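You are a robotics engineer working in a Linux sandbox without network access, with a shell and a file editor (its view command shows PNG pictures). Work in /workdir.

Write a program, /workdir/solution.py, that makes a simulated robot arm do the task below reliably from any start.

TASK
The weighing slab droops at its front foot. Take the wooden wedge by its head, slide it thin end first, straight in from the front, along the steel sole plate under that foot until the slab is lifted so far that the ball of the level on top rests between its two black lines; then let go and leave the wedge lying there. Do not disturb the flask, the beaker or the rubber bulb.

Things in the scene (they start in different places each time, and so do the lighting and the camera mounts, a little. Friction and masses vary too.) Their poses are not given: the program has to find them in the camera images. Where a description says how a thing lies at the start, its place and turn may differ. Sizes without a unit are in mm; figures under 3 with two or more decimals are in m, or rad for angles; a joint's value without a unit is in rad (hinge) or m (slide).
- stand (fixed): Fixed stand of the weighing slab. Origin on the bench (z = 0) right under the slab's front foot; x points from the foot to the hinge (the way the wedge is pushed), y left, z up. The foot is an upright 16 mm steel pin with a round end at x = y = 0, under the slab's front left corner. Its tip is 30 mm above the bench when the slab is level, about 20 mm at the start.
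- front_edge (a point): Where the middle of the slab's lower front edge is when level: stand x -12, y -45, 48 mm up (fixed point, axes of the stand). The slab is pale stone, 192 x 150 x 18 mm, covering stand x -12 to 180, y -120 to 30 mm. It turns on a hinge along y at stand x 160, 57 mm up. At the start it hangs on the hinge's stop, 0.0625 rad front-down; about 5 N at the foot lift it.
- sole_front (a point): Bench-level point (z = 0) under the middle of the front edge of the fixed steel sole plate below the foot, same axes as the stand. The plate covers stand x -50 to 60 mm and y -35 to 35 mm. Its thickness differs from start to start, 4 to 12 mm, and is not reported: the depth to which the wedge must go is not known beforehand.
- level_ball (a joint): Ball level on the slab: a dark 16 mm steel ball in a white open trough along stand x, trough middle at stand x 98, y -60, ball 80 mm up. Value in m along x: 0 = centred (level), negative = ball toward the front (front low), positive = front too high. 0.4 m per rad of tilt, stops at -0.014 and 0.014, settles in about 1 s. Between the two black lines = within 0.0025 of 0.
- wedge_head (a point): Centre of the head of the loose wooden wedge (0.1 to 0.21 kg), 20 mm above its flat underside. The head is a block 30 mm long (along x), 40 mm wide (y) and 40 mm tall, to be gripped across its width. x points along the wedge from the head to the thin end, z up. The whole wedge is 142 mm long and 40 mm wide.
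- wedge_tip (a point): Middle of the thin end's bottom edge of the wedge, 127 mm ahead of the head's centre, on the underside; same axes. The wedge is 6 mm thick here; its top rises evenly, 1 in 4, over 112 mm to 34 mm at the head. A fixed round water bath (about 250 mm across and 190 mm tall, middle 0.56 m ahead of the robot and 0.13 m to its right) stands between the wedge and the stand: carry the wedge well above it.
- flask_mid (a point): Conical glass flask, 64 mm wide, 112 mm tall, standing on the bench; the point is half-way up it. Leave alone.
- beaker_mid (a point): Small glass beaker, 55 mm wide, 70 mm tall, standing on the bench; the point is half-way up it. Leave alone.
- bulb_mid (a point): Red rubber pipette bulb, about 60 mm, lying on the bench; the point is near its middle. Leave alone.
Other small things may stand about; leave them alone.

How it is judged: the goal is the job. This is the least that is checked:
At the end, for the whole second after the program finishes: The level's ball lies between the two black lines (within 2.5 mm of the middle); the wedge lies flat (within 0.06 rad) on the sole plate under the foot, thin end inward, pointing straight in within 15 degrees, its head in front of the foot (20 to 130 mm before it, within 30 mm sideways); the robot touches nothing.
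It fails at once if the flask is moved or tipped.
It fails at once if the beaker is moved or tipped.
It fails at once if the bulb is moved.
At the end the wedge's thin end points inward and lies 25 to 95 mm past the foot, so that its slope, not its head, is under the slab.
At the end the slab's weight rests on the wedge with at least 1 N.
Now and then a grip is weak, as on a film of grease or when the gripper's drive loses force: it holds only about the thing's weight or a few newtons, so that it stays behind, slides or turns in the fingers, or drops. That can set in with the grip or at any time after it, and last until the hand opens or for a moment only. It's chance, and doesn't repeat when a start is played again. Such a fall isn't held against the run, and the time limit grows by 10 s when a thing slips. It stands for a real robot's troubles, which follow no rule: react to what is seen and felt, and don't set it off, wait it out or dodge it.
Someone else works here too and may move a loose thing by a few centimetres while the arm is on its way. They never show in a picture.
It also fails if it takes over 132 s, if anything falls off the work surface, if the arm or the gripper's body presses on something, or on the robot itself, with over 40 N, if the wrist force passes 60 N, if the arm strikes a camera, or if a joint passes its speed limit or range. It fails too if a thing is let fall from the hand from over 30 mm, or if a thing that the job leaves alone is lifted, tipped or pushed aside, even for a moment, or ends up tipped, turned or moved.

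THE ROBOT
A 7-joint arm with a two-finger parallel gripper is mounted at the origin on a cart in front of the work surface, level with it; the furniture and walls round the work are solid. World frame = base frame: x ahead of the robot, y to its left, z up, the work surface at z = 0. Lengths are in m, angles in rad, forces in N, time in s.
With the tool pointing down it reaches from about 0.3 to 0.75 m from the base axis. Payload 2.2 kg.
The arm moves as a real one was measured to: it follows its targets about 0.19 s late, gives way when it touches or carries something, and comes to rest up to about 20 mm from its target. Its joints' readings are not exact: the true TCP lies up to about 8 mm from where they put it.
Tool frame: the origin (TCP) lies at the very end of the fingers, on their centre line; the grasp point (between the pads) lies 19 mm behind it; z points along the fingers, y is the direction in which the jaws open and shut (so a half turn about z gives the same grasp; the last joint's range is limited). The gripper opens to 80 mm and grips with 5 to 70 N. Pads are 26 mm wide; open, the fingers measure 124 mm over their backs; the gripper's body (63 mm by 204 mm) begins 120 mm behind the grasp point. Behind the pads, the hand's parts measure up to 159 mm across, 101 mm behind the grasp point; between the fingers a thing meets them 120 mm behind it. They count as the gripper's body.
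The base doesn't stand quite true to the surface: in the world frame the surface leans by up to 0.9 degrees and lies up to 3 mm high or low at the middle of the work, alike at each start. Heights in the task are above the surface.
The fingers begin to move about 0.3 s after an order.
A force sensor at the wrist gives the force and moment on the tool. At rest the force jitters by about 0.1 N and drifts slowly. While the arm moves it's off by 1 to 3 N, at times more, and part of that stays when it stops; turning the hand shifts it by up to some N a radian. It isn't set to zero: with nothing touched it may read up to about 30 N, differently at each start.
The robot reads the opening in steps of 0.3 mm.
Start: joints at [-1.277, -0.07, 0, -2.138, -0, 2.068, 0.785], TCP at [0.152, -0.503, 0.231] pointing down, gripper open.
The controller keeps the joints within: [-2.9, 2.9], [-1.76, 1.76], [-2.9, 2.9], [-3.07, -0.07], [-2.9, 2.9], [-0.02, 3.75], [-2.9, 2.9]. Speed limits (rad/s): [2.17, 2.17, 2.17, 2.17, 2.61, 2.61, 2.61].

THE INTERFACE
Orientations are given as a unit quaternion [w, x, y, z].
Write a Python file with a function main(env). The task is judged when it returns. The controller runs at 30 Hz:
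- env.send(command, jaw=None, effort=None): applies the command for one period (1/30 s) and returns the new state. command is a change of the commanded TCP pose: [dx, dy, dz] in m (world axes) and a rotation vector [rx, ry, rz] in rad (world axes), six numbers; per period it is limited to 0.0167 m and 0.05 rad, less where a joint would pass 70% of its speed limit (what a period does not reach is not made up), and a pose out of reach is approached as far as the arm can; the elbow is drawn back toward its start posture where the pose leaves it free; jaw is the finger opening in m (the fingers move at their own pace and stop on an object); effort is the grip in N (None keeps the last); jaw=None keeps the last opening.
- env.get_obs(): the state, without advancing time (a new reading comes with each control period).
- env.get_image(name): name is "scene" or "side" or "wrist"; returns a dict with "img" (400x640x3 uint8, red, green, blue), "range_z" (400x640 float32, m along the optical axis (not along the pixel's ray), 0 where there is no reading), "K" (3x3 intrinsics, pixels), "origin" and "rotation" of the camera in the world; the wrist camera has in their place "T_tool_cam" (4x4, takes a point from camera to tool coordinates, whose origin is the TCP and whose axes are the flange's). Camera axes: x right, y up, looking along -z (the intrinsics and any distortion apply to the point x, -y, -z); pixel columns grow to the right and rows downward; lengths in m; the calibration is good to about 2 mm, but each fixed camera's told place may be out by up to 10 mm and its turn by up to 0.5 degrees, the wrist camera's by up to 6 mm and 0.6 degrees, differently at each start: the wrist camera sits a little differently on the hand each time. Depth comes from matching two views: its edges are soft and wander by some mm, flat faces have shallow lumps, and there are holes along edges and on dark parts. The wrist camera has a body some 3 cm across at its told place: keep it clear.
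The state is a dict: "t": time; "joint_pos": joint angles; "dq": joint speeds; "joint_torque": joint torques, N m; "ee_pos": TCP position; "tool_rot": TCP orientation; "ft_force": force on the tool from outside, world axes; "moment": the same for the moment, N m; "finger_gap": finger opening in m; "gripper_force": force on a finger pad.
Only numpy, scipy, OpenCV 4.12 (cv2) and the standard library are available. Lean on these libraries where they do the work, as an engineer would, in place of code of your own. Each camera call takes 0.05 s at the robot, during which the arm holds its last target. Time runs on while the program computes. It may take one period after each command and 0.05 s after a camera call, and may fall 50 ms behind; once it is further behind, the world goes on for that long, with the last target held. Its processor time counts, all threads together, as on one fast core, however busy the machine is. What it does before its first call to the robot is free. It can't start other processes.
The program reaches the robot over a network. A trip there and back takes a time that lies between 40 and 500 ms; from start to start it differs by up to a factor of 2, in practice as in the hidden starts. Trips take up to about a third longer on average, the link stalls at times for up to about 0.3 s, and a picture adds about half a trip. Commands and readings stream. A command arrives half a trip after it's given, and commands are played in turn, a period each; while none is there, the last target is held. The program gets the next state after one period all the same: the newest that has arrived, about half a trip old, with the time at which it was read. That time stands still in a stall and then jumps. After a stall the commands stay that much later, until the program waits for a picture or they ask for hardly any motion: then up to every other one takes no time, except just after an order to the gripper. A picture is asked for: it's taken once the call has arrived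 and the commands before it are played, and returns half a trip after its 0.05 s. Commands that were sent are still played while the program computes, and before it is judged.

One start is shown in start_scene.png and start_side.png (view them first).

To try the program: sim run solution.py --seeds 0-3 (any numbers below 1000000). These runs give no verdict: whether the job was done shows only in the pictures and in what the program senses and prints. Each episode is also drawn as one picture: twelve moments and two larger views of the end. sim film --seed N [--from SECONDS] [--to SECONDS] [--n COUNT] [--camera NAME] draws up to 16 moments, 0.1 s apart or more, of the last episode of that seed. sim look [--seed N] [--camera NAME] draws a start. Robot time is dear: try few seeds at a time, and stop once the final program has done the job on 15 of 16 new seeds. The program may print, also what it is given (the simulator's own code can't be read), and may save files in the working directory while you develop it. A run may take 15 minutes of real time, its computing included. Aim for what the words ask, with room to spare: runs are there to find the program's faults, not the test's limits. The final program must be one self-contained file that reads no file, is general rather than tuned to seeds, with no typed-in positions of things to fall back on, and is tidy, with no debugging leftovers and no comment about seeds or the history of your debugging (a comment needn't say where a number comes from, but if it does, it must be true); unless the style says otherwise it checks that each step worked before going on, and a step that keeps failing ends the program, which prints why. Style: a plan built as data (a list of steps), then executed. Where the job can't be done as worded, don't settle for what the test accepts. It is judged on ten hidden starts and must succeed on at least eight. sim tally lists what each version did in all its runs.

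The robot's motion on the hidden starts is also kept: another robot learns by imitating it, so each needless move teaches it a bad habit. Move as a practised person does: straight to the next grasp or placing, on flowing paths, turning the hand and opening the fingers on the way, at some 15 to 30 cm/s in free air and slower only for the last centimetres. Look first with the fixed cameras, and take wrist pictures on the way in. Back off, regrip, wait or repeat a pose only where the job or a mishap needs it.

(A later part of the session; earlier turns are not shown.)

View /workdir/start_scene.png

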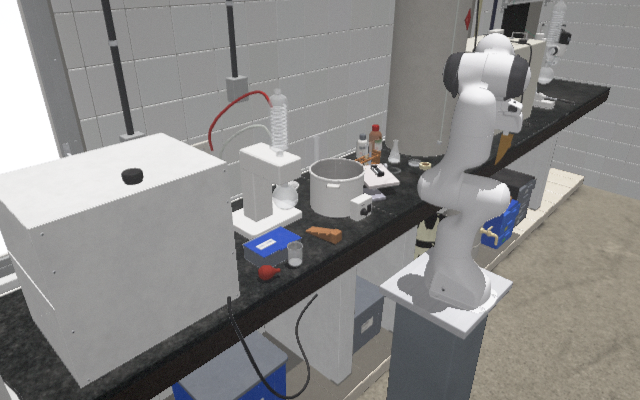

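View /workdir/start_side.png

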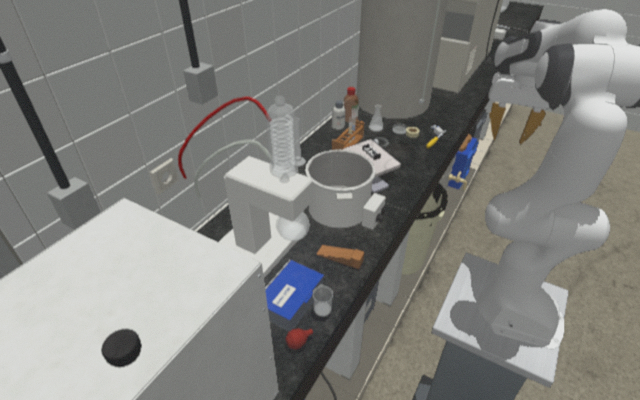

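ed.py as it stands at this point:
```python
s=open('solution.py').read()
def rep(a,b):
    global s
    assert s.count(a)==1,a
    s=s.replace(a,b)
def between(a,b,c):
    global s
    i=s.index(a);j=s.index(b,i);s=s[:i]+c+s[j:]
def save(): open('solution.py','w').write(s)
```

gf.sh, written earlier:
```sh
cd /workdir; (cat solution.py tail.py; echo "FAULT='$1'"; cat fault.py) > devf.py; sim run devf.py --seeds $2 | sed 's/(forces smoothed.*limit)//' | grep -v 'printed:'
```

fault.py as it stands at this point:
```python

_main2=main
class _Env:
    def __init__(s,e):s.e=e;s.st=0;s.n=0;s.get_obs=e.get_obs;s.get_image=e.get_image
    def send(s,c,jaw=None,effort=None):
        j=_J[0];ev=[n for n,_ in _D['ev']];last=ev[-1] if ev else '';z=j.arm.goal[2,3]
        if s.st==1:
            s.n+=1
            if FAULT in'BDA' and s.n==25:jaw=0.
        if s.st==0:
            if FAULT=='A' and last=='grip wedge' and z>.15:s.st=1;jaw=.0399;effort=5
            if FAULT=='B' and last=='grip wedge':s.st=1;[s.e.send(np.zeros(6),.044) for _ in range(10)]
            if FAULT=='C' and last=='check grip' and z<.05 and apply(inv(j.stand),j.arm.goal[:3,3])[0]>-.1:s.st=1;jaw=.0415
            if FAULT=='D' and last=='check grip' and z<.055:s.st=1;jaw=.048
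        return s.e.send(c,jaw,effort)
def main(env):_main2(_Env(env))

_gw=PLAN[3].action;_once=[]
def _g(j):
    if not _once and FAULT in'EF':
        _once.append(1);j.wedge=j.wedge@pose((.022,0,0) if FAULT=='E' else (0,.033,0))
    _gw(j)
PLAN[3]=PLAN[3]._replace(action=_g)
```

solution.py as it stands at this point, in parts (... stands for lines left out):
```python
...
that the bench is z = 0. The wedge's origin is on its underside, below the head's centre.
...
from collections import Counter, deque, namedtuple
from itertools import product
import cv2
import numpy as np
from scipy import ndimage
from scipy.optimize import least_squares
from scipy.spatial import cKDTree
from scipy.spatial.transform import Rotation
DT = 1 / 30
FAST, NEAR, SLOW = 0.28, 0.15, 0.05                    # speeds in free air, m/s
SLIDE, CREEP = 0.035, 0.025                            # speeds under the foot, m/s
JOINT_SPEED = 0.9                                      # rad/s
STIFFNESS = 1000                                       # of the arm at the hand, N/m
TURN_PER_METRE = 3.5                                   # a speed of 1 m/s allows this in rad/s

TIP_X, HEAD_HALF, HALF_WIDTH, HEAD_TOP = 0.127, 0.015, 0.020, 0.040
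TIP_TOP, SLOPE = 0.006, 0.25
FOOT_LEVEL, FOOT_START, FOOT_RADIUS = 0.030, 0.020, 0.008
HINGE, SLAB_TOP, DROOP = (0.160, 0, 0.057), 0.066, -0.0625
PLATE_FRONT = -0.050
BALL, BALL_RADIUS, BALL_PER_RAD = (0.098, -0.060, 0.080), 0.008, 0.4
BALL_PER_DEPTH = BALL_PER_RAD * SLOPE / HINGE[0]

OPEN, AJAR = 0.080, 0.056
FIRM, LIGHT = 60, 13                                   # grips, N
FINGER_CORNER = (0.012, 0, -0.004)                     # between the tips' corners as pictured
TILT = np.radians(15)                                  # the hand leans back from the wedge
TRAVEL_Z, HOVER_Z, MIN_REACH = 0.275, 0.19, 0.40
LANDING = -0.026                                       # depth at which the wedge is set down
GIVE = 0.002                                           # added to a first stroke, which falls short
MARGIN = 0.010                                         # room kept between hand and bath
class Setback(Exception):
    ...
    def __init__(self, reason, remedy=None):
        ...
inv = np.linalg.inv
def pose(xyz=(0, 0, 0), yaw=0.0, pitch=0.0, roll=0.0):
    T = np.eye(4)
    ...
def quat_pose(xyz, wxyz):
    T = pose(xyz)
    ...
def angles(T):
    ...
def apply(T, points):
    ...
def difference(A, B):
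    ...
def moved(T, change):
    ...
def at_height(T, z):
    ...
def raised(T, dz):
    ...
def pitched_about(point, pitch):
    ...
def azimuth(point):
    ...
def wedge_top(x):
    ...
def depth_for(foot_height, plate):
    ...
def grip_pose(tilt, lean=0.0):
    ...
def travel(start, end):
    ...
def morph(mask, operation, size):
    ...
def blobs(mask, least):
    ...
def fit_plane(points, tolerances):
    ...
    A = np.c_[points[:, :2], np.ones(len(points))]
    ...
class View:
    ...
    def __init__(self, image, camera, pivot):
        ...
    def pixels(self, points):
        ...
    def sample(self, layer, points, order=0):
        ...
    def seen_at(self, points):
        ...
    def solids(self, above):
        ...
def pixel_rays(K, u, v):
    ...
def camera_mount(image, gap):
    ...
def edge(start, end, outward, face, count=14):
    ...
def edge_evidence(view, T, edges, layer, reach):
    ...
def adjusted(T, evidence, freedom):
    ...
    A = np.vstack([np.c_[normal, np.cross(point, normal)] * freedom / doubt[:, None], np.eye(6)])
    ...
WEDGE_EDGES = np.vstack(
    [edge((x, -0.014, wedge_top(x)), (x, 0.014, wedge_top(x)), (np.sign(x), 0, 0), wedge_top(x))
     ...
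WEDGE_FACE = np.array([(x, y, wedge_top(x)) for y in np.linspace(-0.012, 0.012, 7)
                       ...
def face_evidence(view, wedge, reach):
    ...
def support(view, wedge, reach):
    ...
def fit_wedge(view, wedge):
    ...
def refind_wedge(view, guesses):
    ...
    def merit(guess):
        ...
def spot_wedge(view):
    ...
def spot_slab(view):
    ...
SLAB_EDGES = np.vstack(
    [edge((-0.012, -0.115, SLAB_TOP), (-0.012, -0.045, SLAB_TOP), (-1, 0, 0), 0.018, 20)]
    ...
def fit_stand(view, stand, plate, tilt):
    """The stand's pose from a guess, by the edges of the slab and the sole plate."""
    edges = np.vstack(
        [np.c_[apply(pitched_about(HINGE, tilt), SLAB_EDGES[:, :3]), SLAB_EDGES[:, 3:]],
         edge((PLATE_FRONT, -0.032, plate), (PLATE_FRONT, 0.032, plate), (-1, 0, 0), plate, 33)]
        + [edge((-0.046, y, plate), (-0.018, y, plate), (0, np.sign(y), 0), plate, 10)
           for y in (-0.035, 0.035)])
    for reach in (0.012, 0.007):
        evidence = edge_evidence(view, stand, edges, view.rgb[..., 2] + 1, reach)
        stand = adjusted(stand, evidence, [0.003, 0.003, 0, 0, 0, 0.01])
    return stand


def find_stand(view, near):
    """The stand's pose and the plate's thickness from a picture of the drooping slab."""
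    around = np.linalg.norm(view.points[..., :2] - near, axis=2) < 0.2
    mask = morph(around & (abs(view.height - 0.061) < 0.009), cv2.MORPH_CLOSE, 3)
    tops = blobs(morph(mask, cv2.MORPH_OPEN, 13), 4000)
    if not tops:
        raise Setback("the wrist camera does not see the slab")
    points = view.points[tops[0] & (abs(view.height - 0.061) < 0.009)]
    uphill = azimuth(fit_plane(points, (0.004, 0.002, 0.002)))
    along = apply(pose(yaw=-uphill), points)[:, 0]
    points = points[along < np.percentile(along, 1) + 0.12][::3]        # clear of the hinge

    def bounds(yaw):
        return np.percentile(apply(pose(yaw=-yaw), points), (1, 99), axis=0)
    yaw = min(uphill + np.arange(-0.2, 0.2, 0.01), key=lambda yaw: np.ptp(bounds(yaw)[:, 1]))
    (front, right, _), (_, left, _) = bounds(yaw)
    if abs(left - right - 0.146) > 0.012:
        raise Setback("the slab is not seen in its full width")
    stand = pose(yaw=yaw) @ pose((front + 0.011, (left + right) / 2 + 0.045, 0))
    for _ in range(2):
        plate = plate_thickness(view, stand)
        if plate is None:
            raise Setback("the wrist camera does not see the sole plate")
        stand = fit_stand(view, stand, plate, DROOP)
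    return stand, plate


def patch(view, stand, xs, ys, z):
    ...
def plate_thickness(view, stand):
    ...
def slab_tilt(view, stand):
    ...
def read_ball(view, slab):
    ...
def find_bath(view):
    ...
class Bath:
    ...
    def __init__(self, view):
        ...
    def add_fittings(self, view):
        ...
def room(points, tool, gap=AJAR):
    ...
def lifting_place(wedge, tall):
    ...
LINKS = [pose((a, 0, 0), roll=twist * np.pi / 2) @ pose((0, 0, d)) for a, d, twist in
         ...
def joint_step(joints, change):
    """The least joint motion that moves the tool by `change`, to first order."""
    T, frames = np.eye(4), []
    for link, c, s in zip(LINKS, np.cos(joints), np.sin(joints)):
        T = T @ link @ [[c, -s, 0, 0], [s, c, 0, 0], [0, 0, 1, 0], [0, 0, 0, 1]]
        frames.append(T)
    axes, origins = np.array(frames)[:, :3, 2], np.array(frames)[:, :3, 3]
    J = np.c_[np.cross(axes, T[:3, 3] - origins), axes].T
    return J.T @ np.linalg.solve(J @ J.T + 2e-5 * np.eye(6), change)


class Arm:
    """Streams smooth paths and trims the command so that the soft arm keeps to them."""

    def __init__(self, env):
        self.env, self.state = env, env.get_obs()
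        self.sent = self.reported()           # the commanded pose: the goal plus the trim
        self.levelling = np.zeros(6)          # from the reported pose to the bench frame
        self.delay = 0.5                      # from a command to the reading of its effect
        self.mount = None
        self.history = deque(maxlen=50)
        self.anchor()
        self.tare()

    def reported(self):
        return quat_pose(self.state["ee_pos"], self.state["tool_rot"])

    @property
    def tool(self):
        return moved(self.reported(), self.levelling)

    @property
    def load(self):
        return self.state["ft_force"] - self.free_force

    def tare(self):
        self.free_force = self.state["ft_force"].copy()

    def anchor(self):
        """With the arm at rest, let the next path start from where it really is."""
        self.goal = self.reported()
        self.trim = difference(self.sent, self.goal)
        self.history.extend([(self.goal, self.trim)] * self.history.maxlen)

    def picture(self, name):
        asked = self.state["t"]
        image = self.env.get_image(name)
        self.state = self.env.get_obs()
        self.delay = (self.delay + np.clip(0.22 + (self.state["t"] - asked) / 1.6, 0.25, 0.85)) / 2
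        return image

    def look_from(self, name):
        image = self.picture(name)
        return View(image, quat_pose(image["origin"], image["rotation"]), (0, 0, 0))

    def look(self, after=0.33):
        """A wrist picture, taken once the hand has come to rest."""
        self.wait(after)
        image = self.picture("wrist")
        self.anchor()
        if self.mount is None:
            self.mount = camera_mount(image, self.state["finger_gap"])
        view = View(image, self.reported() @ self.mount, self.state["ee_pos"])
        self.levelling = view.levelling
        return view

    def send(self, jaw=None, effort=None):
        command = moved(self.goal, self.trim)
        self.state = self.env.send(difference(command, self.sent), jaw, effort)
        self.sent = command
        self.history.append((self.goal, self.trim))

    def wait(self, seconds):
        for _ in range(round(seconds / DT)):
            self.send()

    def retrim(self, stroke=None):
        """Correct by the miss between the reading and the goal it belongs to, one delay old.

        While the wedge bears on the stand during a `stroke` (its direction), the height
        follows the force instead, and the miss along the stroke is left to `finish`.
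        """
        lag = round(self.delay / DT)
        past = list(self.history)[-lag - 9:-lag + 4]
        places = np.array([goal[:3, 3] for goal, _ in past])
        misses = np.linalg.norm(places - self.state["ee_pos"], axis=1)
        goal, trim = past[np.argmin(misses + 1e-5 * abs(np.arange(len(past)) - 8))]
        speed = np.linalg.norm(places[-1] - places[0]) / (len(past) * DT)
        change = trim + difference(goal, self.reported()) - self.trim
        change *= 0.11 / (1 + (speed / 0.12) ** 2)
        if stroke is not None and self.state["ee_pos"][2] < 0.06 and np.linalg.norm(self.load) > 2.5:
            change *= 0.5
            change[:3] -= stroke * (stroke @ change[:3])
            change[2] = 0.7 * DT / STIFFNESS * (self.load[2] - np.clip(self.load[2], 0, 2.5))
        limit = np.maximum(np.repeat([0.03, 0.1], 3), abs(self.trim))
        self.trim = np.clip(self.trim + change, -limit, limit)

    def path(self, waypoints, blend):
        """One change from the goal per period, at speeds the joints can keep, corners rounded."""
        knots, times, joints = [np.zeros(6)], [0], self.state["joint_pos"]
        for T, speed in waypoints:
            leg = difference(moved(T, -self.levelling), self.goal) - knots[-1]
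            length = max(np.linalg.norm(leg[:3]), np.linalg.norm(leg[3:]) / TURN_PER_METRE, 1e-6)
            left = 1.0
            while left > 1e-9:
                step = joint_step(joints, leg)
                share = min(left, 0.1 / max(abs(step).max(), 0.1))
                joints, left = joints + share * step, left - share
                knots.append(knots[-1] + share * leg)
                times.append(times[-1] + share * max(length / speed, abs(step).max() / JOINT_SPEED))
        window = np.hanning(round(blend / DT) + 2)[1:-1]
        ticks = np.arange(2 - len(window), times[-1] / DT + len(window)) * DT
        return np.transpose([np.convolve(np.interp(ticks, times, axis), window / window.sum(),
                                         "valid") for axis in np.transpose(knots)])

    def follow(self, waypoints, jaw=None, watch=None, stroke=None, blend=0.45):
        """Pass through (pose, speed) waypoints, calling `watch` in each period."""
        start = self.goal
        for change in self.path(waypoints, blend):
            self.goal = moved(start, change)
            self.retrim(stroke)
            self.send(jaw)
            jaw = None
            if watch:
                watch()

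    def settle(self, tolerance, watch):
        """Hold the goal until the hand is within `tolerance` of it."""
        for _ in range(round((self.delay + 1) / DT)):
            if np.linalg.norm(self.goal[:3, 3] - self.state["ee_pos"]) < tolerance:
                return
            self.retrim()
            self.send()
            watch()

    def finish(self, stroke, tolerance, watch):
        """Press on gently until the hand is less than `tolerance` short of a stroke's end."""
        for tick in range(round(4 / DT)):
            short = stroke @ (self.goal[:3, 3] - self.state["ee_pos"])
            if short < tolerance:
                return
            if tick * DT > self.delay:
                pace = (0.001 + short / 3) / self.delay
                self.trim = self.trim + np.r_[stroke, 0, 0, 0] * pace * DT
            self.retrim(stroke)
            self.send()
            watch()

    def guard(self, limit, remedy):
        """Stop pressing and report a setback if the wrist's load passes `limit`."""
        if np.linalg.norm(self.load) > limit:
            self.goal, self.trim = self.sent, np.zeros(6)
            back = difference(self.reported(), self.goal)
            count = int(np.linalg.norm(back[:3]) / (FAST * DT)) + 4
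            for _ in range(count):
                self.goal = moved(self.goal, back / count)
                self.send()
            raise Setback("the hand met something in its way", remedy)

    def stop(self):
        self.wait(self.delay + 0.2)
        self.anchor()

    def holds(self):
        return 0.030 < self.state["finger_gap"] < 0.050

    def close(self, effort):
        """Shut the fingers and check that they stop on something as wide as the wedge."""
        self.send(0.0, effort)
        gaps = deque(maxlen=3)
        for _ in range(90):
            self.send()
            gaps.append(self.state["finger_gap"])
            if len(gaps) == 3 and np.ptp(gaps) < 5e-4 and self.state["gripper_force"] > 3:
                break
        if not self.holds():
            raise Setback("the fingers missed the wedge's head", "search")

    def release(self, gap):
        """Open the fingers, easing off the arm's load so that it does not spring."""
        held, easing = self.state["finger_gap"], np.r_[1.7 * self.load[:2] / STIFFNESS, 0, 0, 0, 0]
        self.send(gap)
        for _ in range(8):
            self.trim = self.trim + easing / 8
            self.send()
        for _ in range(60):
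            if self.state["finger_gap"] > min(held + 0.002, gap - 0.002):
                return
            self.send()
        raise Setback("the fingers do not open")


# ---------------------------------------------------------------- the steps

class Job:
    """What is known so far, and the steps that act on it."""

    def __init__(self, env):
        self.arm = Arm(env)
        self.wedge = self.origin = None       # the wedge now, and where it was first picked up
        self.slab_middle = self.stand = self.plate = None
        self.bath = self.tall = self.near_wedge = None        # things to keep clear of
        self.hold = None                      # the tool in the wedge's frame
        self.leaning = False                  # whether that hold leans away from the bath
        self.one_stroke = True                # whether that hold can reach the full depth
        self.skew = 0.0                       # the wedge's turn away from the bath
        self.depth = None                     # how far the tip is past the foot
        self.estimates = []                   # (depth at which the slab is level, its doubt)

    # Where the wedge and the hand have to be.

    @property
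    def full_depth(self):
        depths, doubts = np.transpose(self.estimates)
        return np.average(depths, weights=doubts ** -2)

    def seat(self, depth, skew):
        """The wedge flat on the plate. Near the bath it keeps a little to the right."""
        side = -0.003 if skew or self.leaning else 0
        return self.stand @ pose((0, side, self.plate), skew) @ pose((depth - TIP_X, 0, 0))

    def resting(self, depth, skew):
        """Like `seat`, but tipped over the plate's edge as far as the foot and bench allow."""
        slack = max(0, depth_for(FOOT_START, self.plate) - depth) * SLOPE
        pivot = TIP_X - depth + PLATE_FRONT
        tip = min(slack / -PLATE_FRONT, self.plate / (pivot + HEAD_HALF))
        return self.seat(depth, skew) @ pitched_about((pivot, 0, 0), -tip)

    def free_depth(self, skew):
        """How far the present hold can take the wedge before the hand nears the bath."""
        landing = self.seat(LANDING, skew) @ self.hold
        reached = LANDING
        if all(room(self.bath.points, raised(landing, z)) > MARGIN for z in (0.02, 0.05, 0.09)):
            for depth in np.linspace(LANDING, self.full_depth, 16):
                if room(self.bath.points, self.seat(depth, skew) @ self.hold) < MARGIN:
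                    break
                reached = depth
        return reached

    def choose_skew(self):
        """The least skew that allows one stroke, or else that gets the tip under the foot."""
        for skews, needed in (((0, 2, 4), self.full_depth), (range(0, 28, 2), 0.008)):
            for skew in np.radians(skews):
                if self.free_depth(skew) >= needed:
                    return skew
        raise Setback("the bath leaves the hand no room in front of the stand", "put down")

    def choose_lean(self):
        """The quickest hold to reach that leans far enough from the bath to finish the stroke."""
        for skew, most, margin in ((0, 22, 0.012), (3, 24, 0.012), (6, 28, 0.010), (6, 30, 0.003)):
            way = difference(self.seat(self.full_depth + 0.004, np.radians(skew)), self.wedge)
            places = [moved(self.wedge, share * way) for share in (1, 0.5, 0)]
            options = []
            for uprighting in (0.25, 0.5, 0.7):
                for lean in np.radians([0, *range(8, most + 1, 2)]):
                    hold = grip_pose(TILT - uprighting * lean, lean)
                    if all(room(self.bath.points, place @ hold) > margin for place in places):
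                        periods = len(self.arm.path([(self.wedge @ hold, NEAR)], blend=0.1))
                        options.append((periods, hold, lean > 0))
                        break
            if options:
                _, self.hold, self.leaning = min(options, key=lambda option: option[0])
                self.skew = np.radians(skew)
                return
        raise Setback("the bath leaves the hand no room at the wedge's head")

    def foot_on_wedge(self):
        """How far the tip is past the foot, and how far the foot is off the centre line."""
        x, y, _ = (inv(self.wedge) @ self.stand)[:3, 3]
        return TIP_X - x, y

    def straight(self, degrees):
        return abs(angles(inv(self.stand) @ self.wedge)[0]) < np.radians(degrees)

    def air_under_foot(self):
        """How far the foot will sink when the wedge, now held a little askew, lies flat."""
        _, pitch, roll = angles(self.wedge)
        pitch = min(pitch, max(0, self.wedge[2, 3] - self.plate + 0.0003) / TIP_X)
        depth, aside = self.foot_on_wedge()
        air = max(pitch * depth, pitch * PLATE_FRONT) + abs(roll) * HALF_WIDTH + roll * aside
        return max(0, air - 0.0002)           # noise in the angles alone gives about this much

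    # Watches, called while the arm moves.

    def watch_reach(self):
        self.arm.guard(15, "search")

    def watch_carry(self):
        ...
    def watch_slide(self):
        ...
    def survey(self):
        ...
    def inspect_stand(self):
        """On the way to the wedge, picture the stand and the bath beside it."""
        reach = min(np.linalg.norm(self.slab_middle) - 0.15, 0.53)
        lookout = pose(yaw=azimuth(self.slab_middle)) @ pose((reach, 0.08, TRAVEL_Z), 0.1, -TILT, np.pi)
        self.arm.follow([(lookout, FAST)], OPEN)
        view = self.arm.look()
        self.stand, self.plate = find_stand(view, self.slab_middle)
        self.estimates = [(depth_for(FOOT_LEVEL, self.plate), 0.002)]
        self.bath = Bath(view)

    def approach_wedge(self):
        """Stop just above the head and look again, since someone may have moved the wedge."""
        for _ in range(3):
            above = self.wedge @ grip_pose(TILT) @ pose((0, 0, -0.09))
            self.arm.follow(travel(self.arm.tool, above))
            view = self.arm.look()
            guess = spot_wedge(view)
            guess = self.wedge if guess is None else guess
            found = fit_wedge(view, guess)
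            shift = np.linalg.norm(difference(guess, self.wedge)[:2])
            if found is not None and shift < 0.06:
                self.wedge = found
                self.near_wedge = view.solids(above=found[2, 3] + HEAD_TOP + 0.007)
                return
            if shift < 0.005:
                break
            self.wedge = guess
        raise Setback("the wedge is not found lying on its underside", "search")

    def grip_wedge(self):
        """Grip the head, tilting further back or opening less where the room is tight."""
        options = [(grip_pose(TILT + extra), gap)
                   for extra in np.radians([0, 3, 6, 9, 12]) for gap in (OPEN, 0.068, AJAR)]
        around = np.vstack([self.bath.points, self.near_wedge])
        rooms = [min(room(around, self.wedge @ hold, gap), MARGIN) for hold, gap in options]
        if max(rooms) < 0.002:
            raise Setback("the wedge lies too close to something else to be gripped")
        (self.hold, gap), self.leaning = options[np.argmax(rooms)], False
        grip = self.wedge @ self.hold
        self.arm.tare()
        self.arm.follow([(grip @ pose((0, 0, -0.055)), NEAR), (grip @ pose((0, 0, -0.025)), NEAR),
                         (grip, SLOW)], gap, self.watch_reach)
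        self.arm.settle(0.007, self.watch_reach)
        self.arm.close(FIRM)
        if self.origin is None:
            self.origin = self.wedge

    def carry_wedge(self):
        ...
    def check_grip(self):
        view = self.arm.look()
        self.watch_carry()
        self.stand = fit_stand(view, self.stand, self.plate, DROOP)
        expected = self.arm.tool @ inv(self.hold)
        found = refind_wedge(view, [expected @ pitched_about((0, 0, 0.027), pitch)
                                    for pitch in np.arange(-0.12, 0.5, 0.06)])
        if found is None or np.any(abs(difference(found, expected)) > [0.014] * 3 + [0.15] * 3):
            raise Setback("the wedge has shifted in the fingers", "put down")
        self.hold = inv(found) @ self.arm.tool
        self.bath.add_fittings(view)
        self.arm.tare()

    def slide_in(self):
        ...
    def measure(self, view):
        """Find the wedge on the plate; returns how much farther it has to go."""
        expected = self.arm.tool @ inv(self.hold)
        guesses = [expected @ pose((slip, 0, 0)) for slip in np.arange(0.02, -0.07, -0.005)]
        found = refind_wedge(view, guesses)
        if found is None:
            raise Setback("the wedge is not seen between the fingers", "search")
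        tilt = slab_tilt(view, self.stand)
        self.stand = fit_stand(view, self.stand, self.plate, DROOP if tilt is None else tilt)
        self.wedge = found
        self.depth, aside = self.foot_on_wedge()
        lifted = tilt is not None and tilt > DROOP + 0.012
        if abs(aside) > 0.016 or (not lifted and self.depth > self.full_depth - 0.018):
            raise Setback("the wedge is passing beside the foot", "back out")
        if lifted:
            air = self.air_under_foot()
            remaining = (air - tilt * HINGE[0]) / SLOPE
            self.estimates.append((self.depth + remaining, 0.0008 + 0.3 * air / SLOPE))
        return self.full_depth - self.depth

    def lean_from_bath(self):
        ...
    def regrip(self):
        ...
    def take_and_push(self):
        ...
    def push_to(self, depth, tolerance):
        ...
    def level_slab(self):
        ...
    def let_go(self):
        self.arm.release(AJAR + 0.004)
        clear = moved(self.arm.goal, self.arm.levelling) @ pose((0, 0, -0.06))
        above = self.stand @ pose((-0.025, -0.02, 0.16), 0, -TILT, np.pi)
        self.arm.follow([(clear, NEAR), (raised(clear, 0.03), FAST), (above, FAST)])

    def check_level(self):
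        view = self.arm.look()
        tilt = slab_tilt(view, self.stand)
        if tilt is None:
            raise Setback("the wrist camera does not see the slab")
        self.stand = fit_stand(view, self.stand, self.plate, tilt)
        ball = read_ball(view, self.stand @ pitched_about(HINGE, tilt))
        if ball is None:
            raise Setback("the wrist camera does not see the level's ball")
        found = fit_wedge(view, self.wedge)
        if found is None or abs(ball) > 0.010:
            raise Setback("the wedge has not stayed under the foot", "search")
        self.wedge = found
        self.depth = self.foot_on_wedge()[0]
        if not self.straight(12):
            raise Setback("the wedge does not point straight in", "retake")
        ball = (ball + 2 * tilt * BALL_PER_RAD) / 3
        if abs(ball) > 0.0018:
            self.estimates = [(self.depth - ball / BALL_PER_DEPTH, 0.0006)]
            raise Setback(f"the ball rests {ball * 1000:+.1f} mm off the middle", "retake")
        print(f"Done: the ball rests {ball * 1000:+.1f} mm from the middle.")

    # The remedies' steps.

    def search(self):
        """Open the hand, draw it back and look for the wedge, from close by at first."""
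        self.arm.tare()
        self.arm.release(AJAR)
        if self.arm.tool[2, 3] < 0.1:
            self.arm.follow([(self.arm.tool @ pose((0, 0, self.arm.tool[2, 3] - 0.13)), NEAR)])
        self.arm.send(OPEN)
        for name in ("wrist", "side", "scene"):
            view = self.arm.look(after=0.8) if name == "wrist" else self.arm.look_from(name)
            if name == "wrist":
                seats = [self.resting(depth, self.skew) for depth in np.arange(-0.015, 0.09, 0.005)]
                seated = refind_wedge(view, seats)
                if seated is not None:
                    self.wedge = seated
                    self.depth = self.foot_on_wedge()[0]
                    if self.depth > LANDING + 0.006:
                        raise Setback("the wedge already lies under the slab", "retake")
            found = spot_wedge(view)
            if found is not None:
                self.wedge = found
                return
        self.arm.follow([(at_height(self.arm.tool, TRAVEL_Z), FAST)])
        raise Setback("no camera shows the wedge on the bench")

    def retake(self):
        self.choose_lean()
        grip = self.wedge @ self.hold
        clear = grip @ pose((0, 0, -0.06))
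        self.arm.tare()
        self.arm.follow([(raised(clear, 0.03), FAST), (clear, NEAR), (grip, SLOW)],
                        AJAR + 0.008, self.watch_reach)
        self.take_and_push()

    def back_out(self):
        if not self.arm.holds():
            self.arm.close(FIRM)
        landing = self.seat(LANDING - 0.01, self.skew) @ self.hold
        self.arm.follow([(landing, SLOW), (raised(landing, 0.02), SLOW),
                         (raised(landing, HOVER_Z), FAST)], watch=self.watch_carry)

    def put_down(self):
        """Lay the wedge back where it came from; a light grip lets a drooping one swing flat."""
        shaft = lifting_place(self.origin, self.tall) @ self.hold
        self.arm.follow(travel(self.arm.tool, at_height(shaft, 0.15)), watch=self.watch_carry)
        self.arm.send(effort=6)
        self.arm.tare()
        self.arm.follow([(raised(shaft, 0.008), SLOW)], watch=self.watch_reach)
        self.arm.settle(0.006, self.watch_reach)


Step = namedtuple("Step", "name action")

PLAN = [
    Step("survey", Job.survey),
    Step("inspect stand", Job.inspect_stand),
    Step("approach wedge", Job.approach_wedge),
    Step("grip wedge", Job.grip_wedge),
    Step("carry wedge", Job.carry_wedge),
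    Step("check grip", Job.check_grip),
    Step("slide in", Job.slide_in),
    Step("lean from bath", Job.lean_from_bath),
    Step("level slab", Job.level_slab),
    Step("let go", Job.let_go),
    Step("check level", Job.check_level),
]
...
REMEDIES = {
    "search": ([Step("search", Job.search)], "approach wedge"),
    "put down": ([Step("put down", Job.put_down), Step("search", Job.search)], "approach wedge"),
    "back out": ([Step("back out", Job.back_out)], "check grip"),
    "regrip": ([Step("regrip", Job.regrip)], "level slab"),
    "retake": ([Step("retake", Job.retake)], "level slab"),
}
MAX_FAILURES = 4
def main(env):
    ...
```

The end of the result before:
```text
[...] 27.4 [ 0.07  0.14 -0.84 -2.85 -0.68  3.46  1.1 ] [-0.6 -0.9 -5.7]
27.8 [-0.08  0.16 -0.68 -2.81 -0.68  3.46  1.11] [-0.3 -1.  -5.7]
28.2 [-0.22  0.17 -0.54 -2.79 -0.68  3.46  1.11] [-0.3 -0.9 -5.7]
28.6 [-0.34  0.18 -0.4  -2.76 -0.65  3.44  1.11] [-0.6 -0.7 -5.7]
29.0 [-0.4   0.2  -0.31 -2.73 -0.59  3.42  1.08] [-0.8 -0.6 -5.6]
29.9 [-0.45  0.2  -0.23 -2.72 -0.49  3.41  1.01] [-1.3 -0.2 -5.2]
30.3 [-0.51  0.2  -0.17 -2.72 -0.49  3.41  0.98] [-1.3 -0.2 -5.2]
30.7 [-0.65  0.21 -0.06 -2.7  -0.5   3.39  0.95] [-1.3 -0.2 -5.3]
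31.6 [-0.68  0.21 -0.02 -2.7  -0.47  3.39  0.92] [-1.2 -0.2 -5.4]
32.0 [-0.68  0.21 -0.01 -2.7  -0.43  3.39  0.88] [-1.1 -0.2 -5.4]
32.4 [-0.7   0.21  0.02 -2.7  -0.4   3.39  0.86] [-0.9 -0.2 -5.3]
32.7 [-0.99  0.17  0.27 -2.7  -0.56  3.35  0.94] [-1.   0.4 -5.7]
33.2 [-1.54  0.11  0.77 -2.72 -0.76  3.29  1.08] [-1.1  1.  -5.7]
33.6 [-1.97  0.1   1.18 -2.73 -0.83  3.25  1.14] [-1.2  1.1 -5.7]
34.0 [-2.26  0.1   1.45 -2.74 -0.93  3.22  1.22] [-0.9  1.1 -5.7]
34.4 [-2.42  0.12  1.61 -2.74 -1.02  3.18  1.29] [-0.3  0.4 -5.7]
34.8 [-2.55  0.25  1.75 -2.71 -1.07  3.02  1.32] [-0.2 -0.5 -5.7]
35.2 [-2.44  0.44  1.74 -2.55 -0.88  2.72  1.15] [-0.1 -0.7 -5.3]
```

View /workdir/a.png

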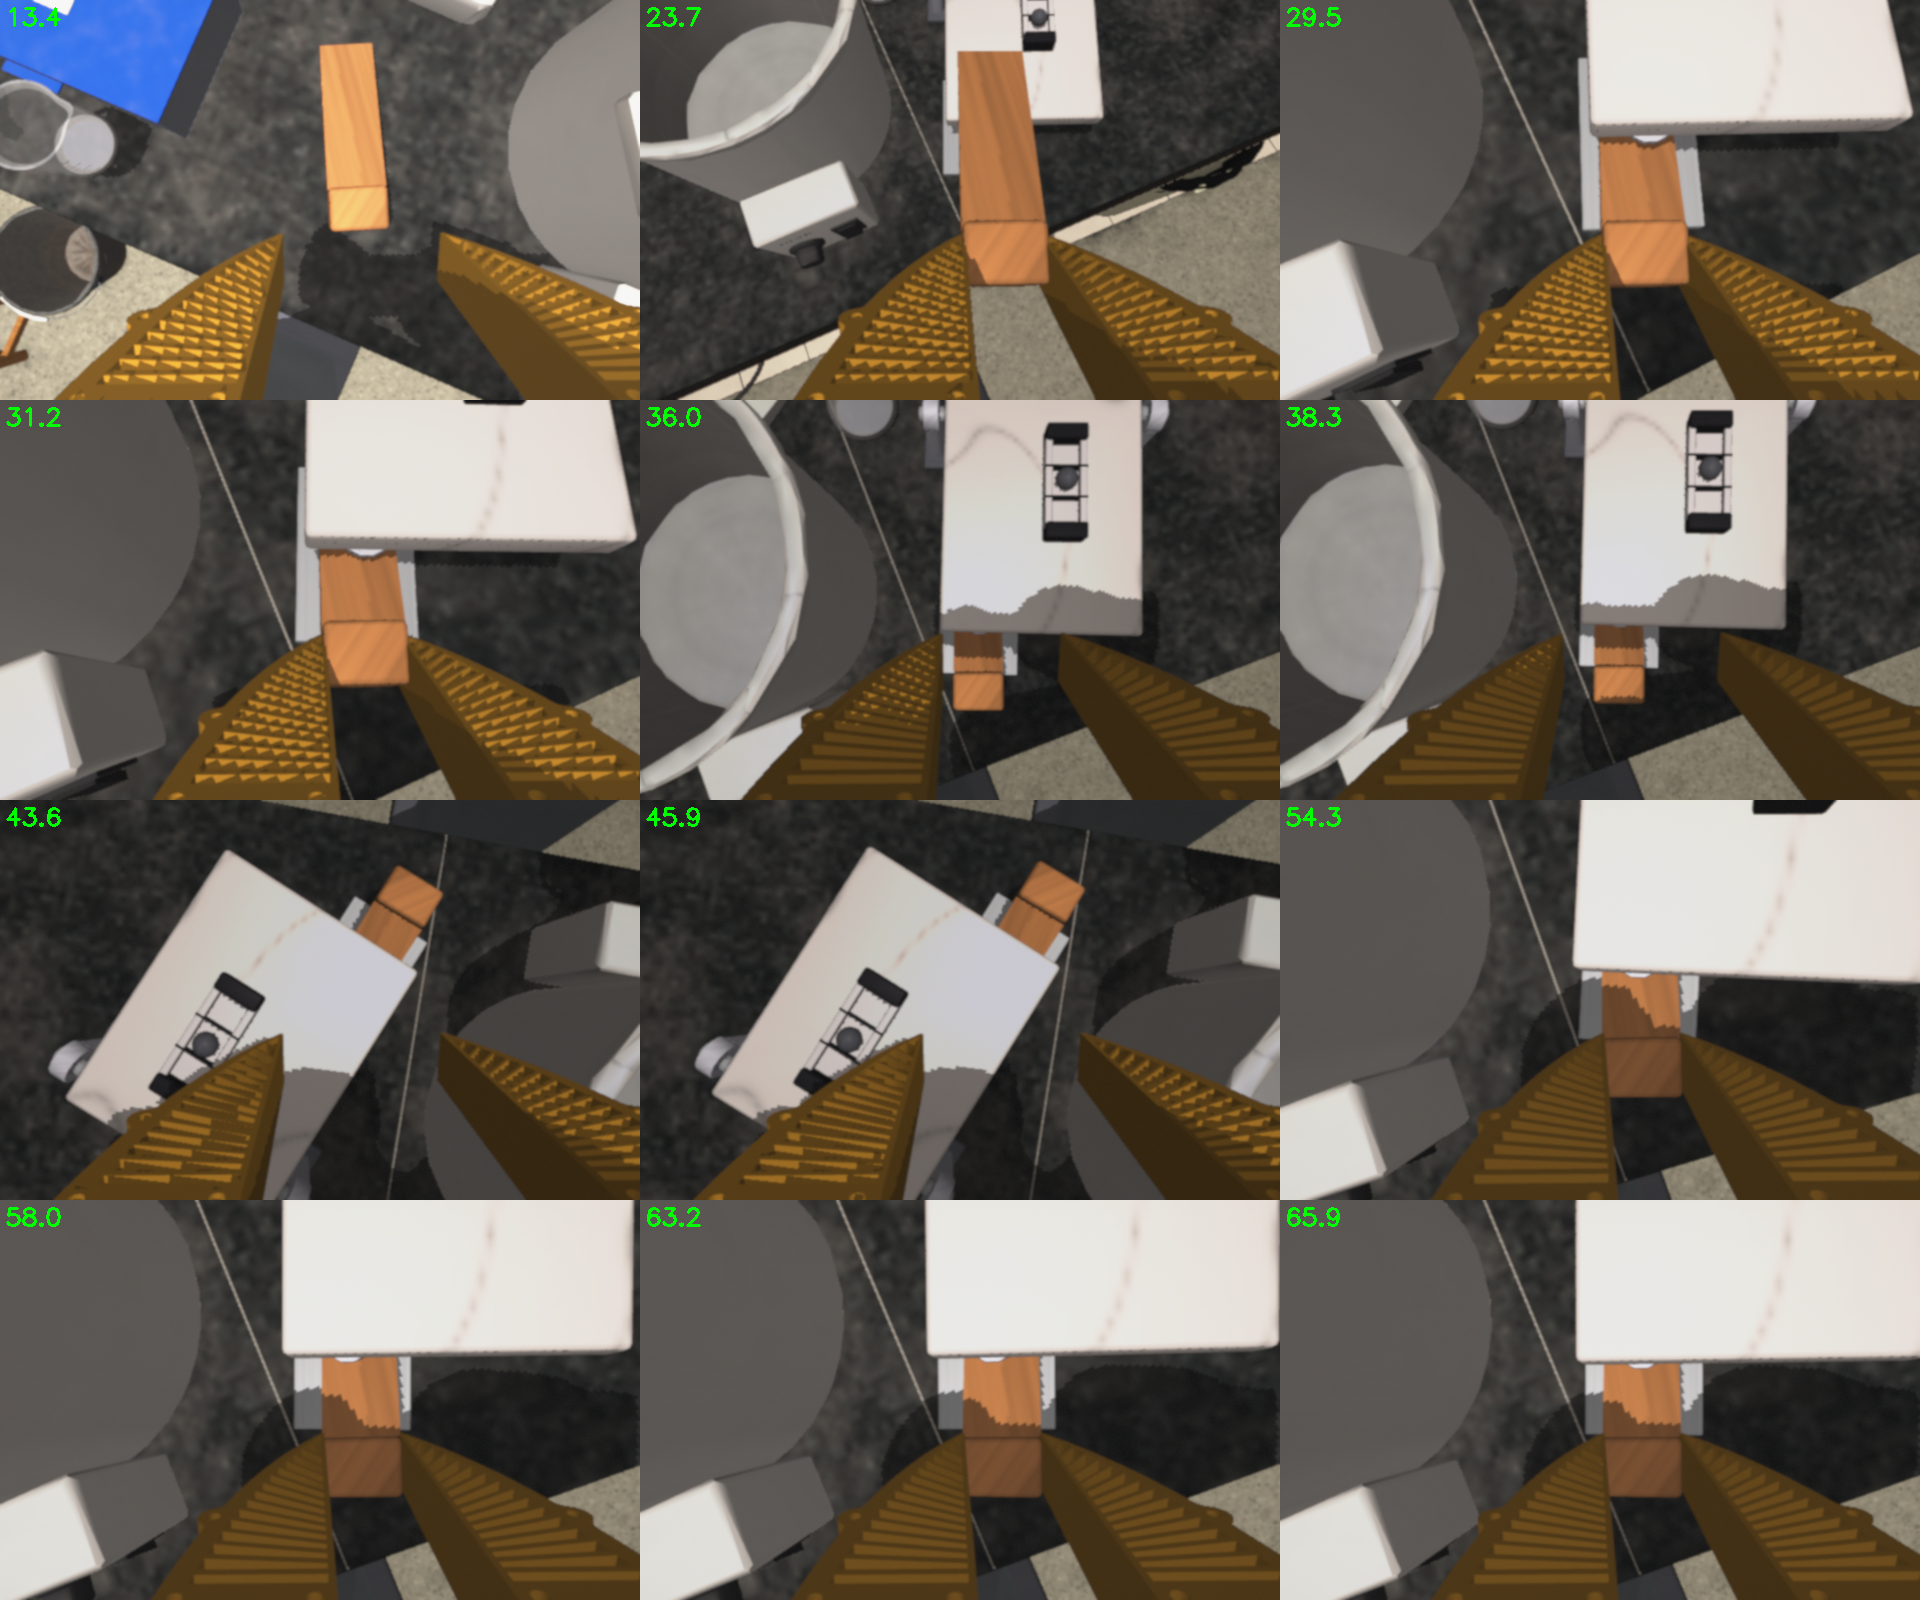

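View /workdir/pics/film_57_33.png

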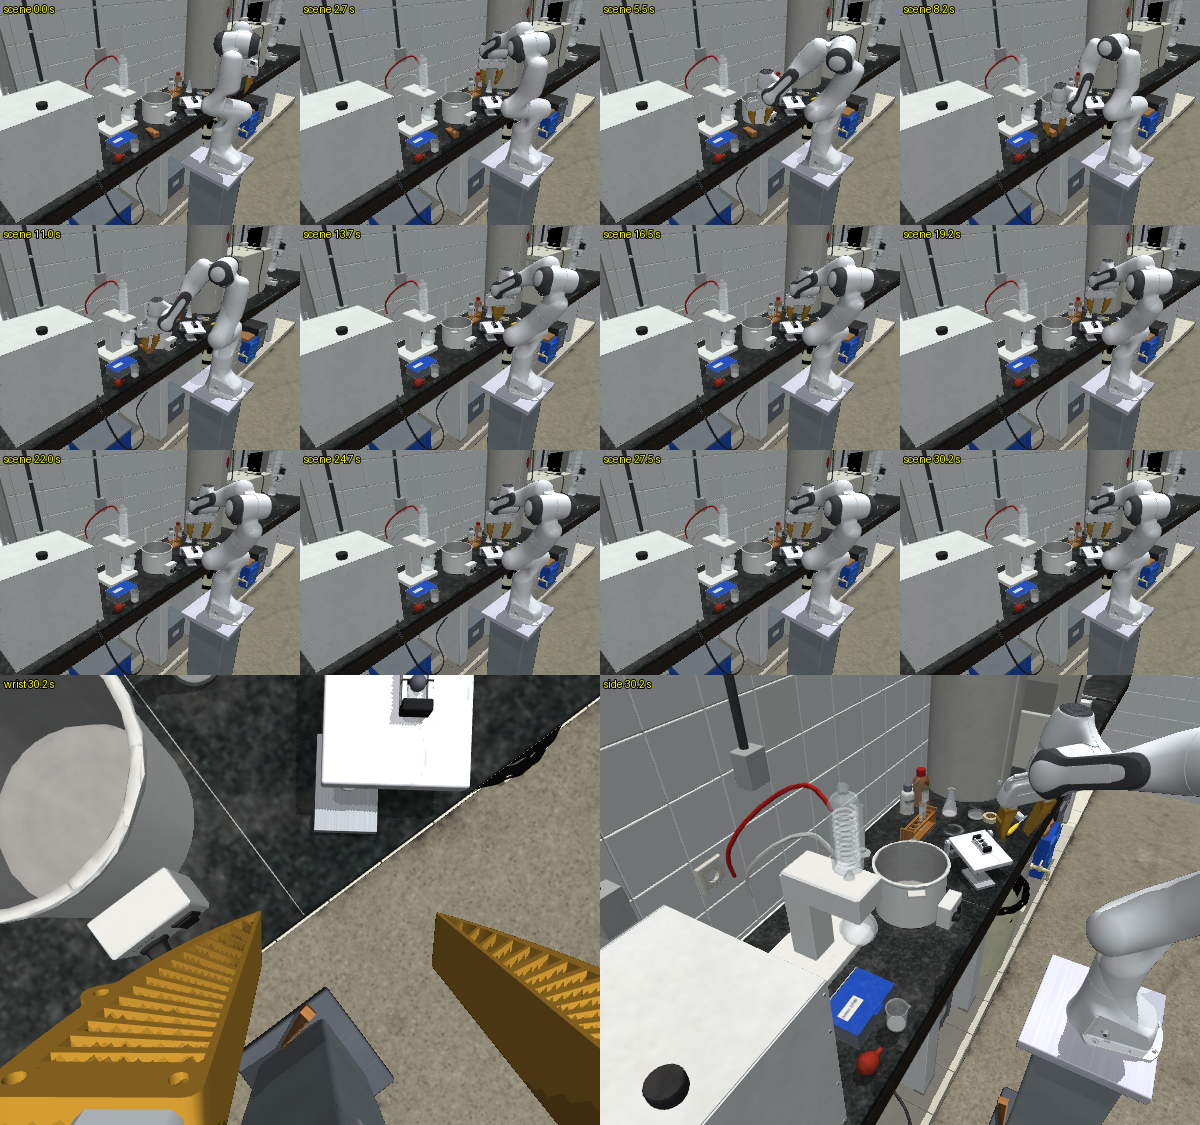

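```bash
cd /workdir; python3 - <<'E'
from ed import *
between("def find_stand","def patch",'''def spot_stand(view, near):
    """The stand's rough pose from the slab's top, or None unless its whole front is seen."""
    top = (np.linalg.norm(view.points[..., :2] - near, axis=2) < 0.2) & (abs(view.height - 0.064) < 0.012)
    found = blobs(morph(morph(top, cv2.MORPH_CLOSE, 3), cv2.MORPH_OPEN, 13), 4000)
    if not found:
        return None
    points = view.points[found[0] & top][::3]
    ahead = azimuth(fit_plane(points, (0.004, 0.002, 0.002))) if yaw is None else yaw
    along = apply(pose(yaw=-ahead), points)[:, 0]
    points = points[along < np.percentile(along, 1) + 0.12]             # clear of the hinge

    def bounds(angle):
        return np.percentile(apply(pose(yaw=-angle), points), (1, 99), axis=0)
    if yaw is None:
        yaw = min(ahead + np.arange(-0.2, 0.2, 0.01), key=lambda angle: np.ptp(bounds(angle)[:, 1]))
    (front, right, _), (_, left, _) = bounds(yaw)
    if abs(left - right - 0.146) > 0.012:
        return None
    return pose(yaw=yaw) @ pose((front + 0.011, (left + right) / 2 - SLAB_MIDDLE[1], 0))


''')
rep("def spot_stand(view, near):","def spot_stand(view, near, yaw=None):")
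rep("PLATE_FRONT = -0.050","SLAB_MIDDLE, PLATE_FRONT = (0.084, -0.045, 0), -0.050")
rep("""        self.stand, self.plate = find_stand(view, self.slab_middle)
""","""        stand = spot_stand(view, self.slab_middle)
        self.plate = None if stand is None else plate_thickness(view, stand)
        if self.plate is None:
            raise Setback("the wrist camera does not see the slab and its sole plate")
        self.stand = fit_stand(view, stand, self.plate, DROOP)
""")
rep("    for reach in (0.012, 0.007):","    for reach in (0.012, 0.008, 0.007):")
rep("    # Watches, called",'''    def refit_stand(self, view):
        """Find the stand anew, as the arm's own error changes with its posture; returns its tilt."""
        stand = self.stand
        rough = spot_stand(view, apply(stand, SLAB_MIDDLE)[:2], angles(stand)[0])
        if rough is not None and 0.006 < np.linalg.norm(difference(rough, stand)) < 0.04:
            stand = rough
        tilt = slab_tilt(view, stand)
        stand = fit_stand(view, stand, self.plate, DROOP if tilt is None else tilt)
        self.wedge, self.stand = stand @ inv(self.stand) @ self.wedge, stand
        return tilt

    @property
    def over_level(self):
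        """From here the wrist camera sees both the ball and the wedge."""
        return self.stand @ pose((-0.025, -0.02, 0.16), 0, -TILT, np.pi)

    # Watches, called''')
rep("""        self.stand = fit_stand(view, self.stand, self.plate, DROOP)
        expected""","""        self.refit_stand(view)
        expected""")
rep("""        tilt = slab_tilt(view, self.stand)
        self.stand = fit_stand(view, self.stand, self.plate, DROOP if tilt is None else tilt)
        self.wedge = found""","""        tilt = self.refit_stand(view)
        self.wedge = found""")
rep("""        tilt = slab_tilt(view, self.stand)
        if tilt is None:
            raise Setback("the wrist camera does not see the slab")
        self.stand = fit_stand(view, self.stand, self.plate, tilt)
""","""        tilt = self.refit_stand(view)
        if tilt is None:
            raise Setback("the wrist camera does not see the slab")
""")
rep("""pose((0, 0, -0.06))
        above = self.stand @ pose((-0.025, -0.02, 0.16), 0, -TILT, np.pi)
        self.arm.follow([(clear, NEAR), (raised(clear, 0.03), FAST), (above, FAST)])""","""pose((0, 0, -0.04))
        self.arm.follow([(clear, NEAR), (raised(clear, 0.04), FAST), (self.over_level, FAST)])""")
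rep("gap), MARGIN) for hold, gap in options]","gap), 0.007) for hold, gap in options]")
between("    def search(self)","    def retake",'''    def search(self):
        """Open the hand, draw it back and look for the wedge, from close by at first."""
        self.arm.tare()
        self.arm.release(AJAR)
        if self.arm.tool[2, 3] < 0.1:
            self.arm.follow([(self.arm.tool @ pose((0, 0, self.arm.tool[2, 3] - 0.13)), NEAR)])
        view = self.arm.look()
        self.refit_stand(view)
        seated = refind_wedge(view, [self.resting(depth, skew) for skew in (0, 0.1, 0.2, 0.3)
                                     for depth in np.arange(-0.015, 0.09, 0.007)])
        if seated is not None:
            self.wedge = seated
            self.depth = self.foot_on_wedge()[0]
            if self.depth > LANDING + 0.006:
                raise Setback("the wedge already lies under the slab", "retake")
            return
        found = spot_wedge(view)
        for name in ("side", "scene"):
            if found is None:
                found = spot_wedge(self.arm.look_from(name))
        if found is None or np.cos(angles(found)[0] - azimuth(found[:3, 3])) < -0.2:
            self.arm.follow(travel(self.arm.tool, self.over_level))
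            raise Setback("no camera shows the wedge lying where the hand can take it")
        self.wedge = found

''')
rep("self.arm.follow(travel(self.arm.tool, above))","self.arm.follow(travel(self.arm.tool, above),\n                            OPEN if room(self.bath.points, above, OPEN) > MARGIN else AJAR)")
between("    def put_down","\n\nStep = ",'''    def put_down(self):
        """Lay the wedge back where it came from. A drooping one swings flat in a light grip."""
        place = lifting_place(self.origin, self.tall)
        place[:2, 3] *= (MIN_REACH + 0.02) / np.hypot(*place[:2, 3])
        start = place @ pose((0.05, 0, 0.13)) @ self.hold
        self.arm.follow(travel(self.arm.tool, start), watch=self.watch_carry)
        self.arm.send(effort=6)
        self.arm.follow([(raised(place @ self.hold, z), SLOW) for z in (0.08, 0.008)],
                        watch=self.watch_reach)
        self.arm.settle(0.006, self.watch_reach)
''')
save()
t=open('fault.py').read()
t=t.replace("if FAULT in'BDA' and s.n==25:jaw=0.","if FAULT in'BD' and s.n==25 or FAULT=='A' and s.n==6:jaw=0.;effort=60")
open('fault.py','w').write(t)
E
sh gf.sh A 33; sh gf.sh F 35
```

```text
seed 33: ran (43.92 s, 0.33 s of it while the program computed)
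  peaks : {'wrist_N': 4.73, 'joint_speed': 0.41}; upsets: ['wedge was moved 18 mm at 5.2 s']
    2.9 inspect stand [ 457.9 -373.2] -38 t 9.7 delay 0.51
    6.1 approach wedge [452.   65.6  -0.2] [-18.4   0.1  -0.9]
    13.7 check grip hold [ 4.  0. 13.] [  0. -15.  -0.]
    'check grip': the wedge has shifted in the fingers.
    25.5 approach wedge [412.7  81.5   0. ] [-21.9   0.1  -0.1]
    32.5 check grip hold [ 5.3  0.3 16.1] [ -0.4 -15.1   0.2]
    37.1 slide in skew 0 depth 58/56
       meas 37.9 rem 9.3 tiltrem 9.3 d 48.0 footy 3.1 dz 0.0 ypr [-0.6 -0.1 -0.6] F [-4.1 -0.1  1.1] gap 37.8
       meas 39.8 rem -0.4 tiltrem -0.7 d 58.0 footy -0.1 dz -0.0 ypr [ 1.1 -0.2  0.5] F [-3.9 -0.3  0.4] gap 37.8
    Done: the ball rests +0.9 mm from the middle.
    42.4 check level d 58.9 footy -0.5 dz -0.1 ypr [ 1.7 -0.4 -0.1]
    log 107585 room 0.020 at 0.4 q4 -2.88 q5 0.90 q6 3.06 q7 2.18
seed 33 drawn, picture: /workdir/pics/film_60_33.png
1 run
seed 35: ran (73.48 s, 0.79 s of it while the program computed)
  peaks : {'wrist_N': 24.76, 'joint_speed': 0.67}; upsets: ['wedge was moved 22 mm at 4.7 s']
    3.0 inspect stand [ 499.1 -304.3] -21 t 7.7 delay 0.47
    6.0 approach wedge [452.5  50.3   0.1] [26.4  0.1 -0.3]
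    'grip wedge': the hand met something in its way.
    12.8 approach wedge [469.3  55.    0.1] [28.1 -0.  -0.5]
    22.8 check grip hold [ 0.8  0.2 16.1] [ -0.6 -23.7  -1. ]
    27.5 slide in skew 0 depth 66/64
       meas 28.1 rem 7.4 tiltrem 7.2 d 57.9 footy 0.2 dz -0.0 ypr [-2.6 -0.2 -0.4] F [-5.2  0.7  2.5] gap 37.5
       meas 29.9 rem -1.5 tiltrem -1.1 d 67.6 footy 0.6 dz -0.1 ypr [-0.1  0.8 -0.9] F [-5.1  1.3  3. ] gap 37.5
    34.4 check level d 67.6 footy 0.6 dz -0.1 ypr [-0.1  0.8 -0.9]
    'check level': the wedge has not stayed under the foot.
    'search': no camera shows the wedge lying where the hand can take it.
    'search': the wedge already lies under the slab.
       meas 44.0 rem -0.6 tiltrem -1.9 d 65.8 footy 0.4 dz -0.0 ypr [ 3.2  0.1 -0.2] F [-1.2  0.6  1.1] gap 39.1
    46.8 check level d 69.4 footy 1.8 dz -14.4 ypr [ 0.6  0.6 -2.6]
    'check level': the ball rests -20.7 mm off the middle.
    'level slab': the wedge is not seen between the fingers.
    59.2 approach wedge [ 400.3 -312.1    0. ] [9.8 0.  0. ]
    'approach wedge': the wedge is not found lying on its underside.
    63.8 approach wedge [ 406.6 -328.7    0. ] [22.1  0.   0. ]
    'approach wedge': the wedge is not found lying on its underside.
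    68.1 approach wedge [ 402.4 -319.4    0. ] [14.9  0.   0. ]
    'approach wedge': the wedge is not found lying on its underside.
    71.9 approach wedge [ 401.4 -310.5    0. ] [8.8 0.  0. ]
    Giving up: 'approach wedge' keeps failing: the wedge is not found lying on its underside.
    log 98582 room 0.000 at 17.9 q4 -2.98 q5 1.61 q6 3.34 q7 1.17
seed 35 drawn, picture: /workdir/pics/film_61_35.png
1 run
```

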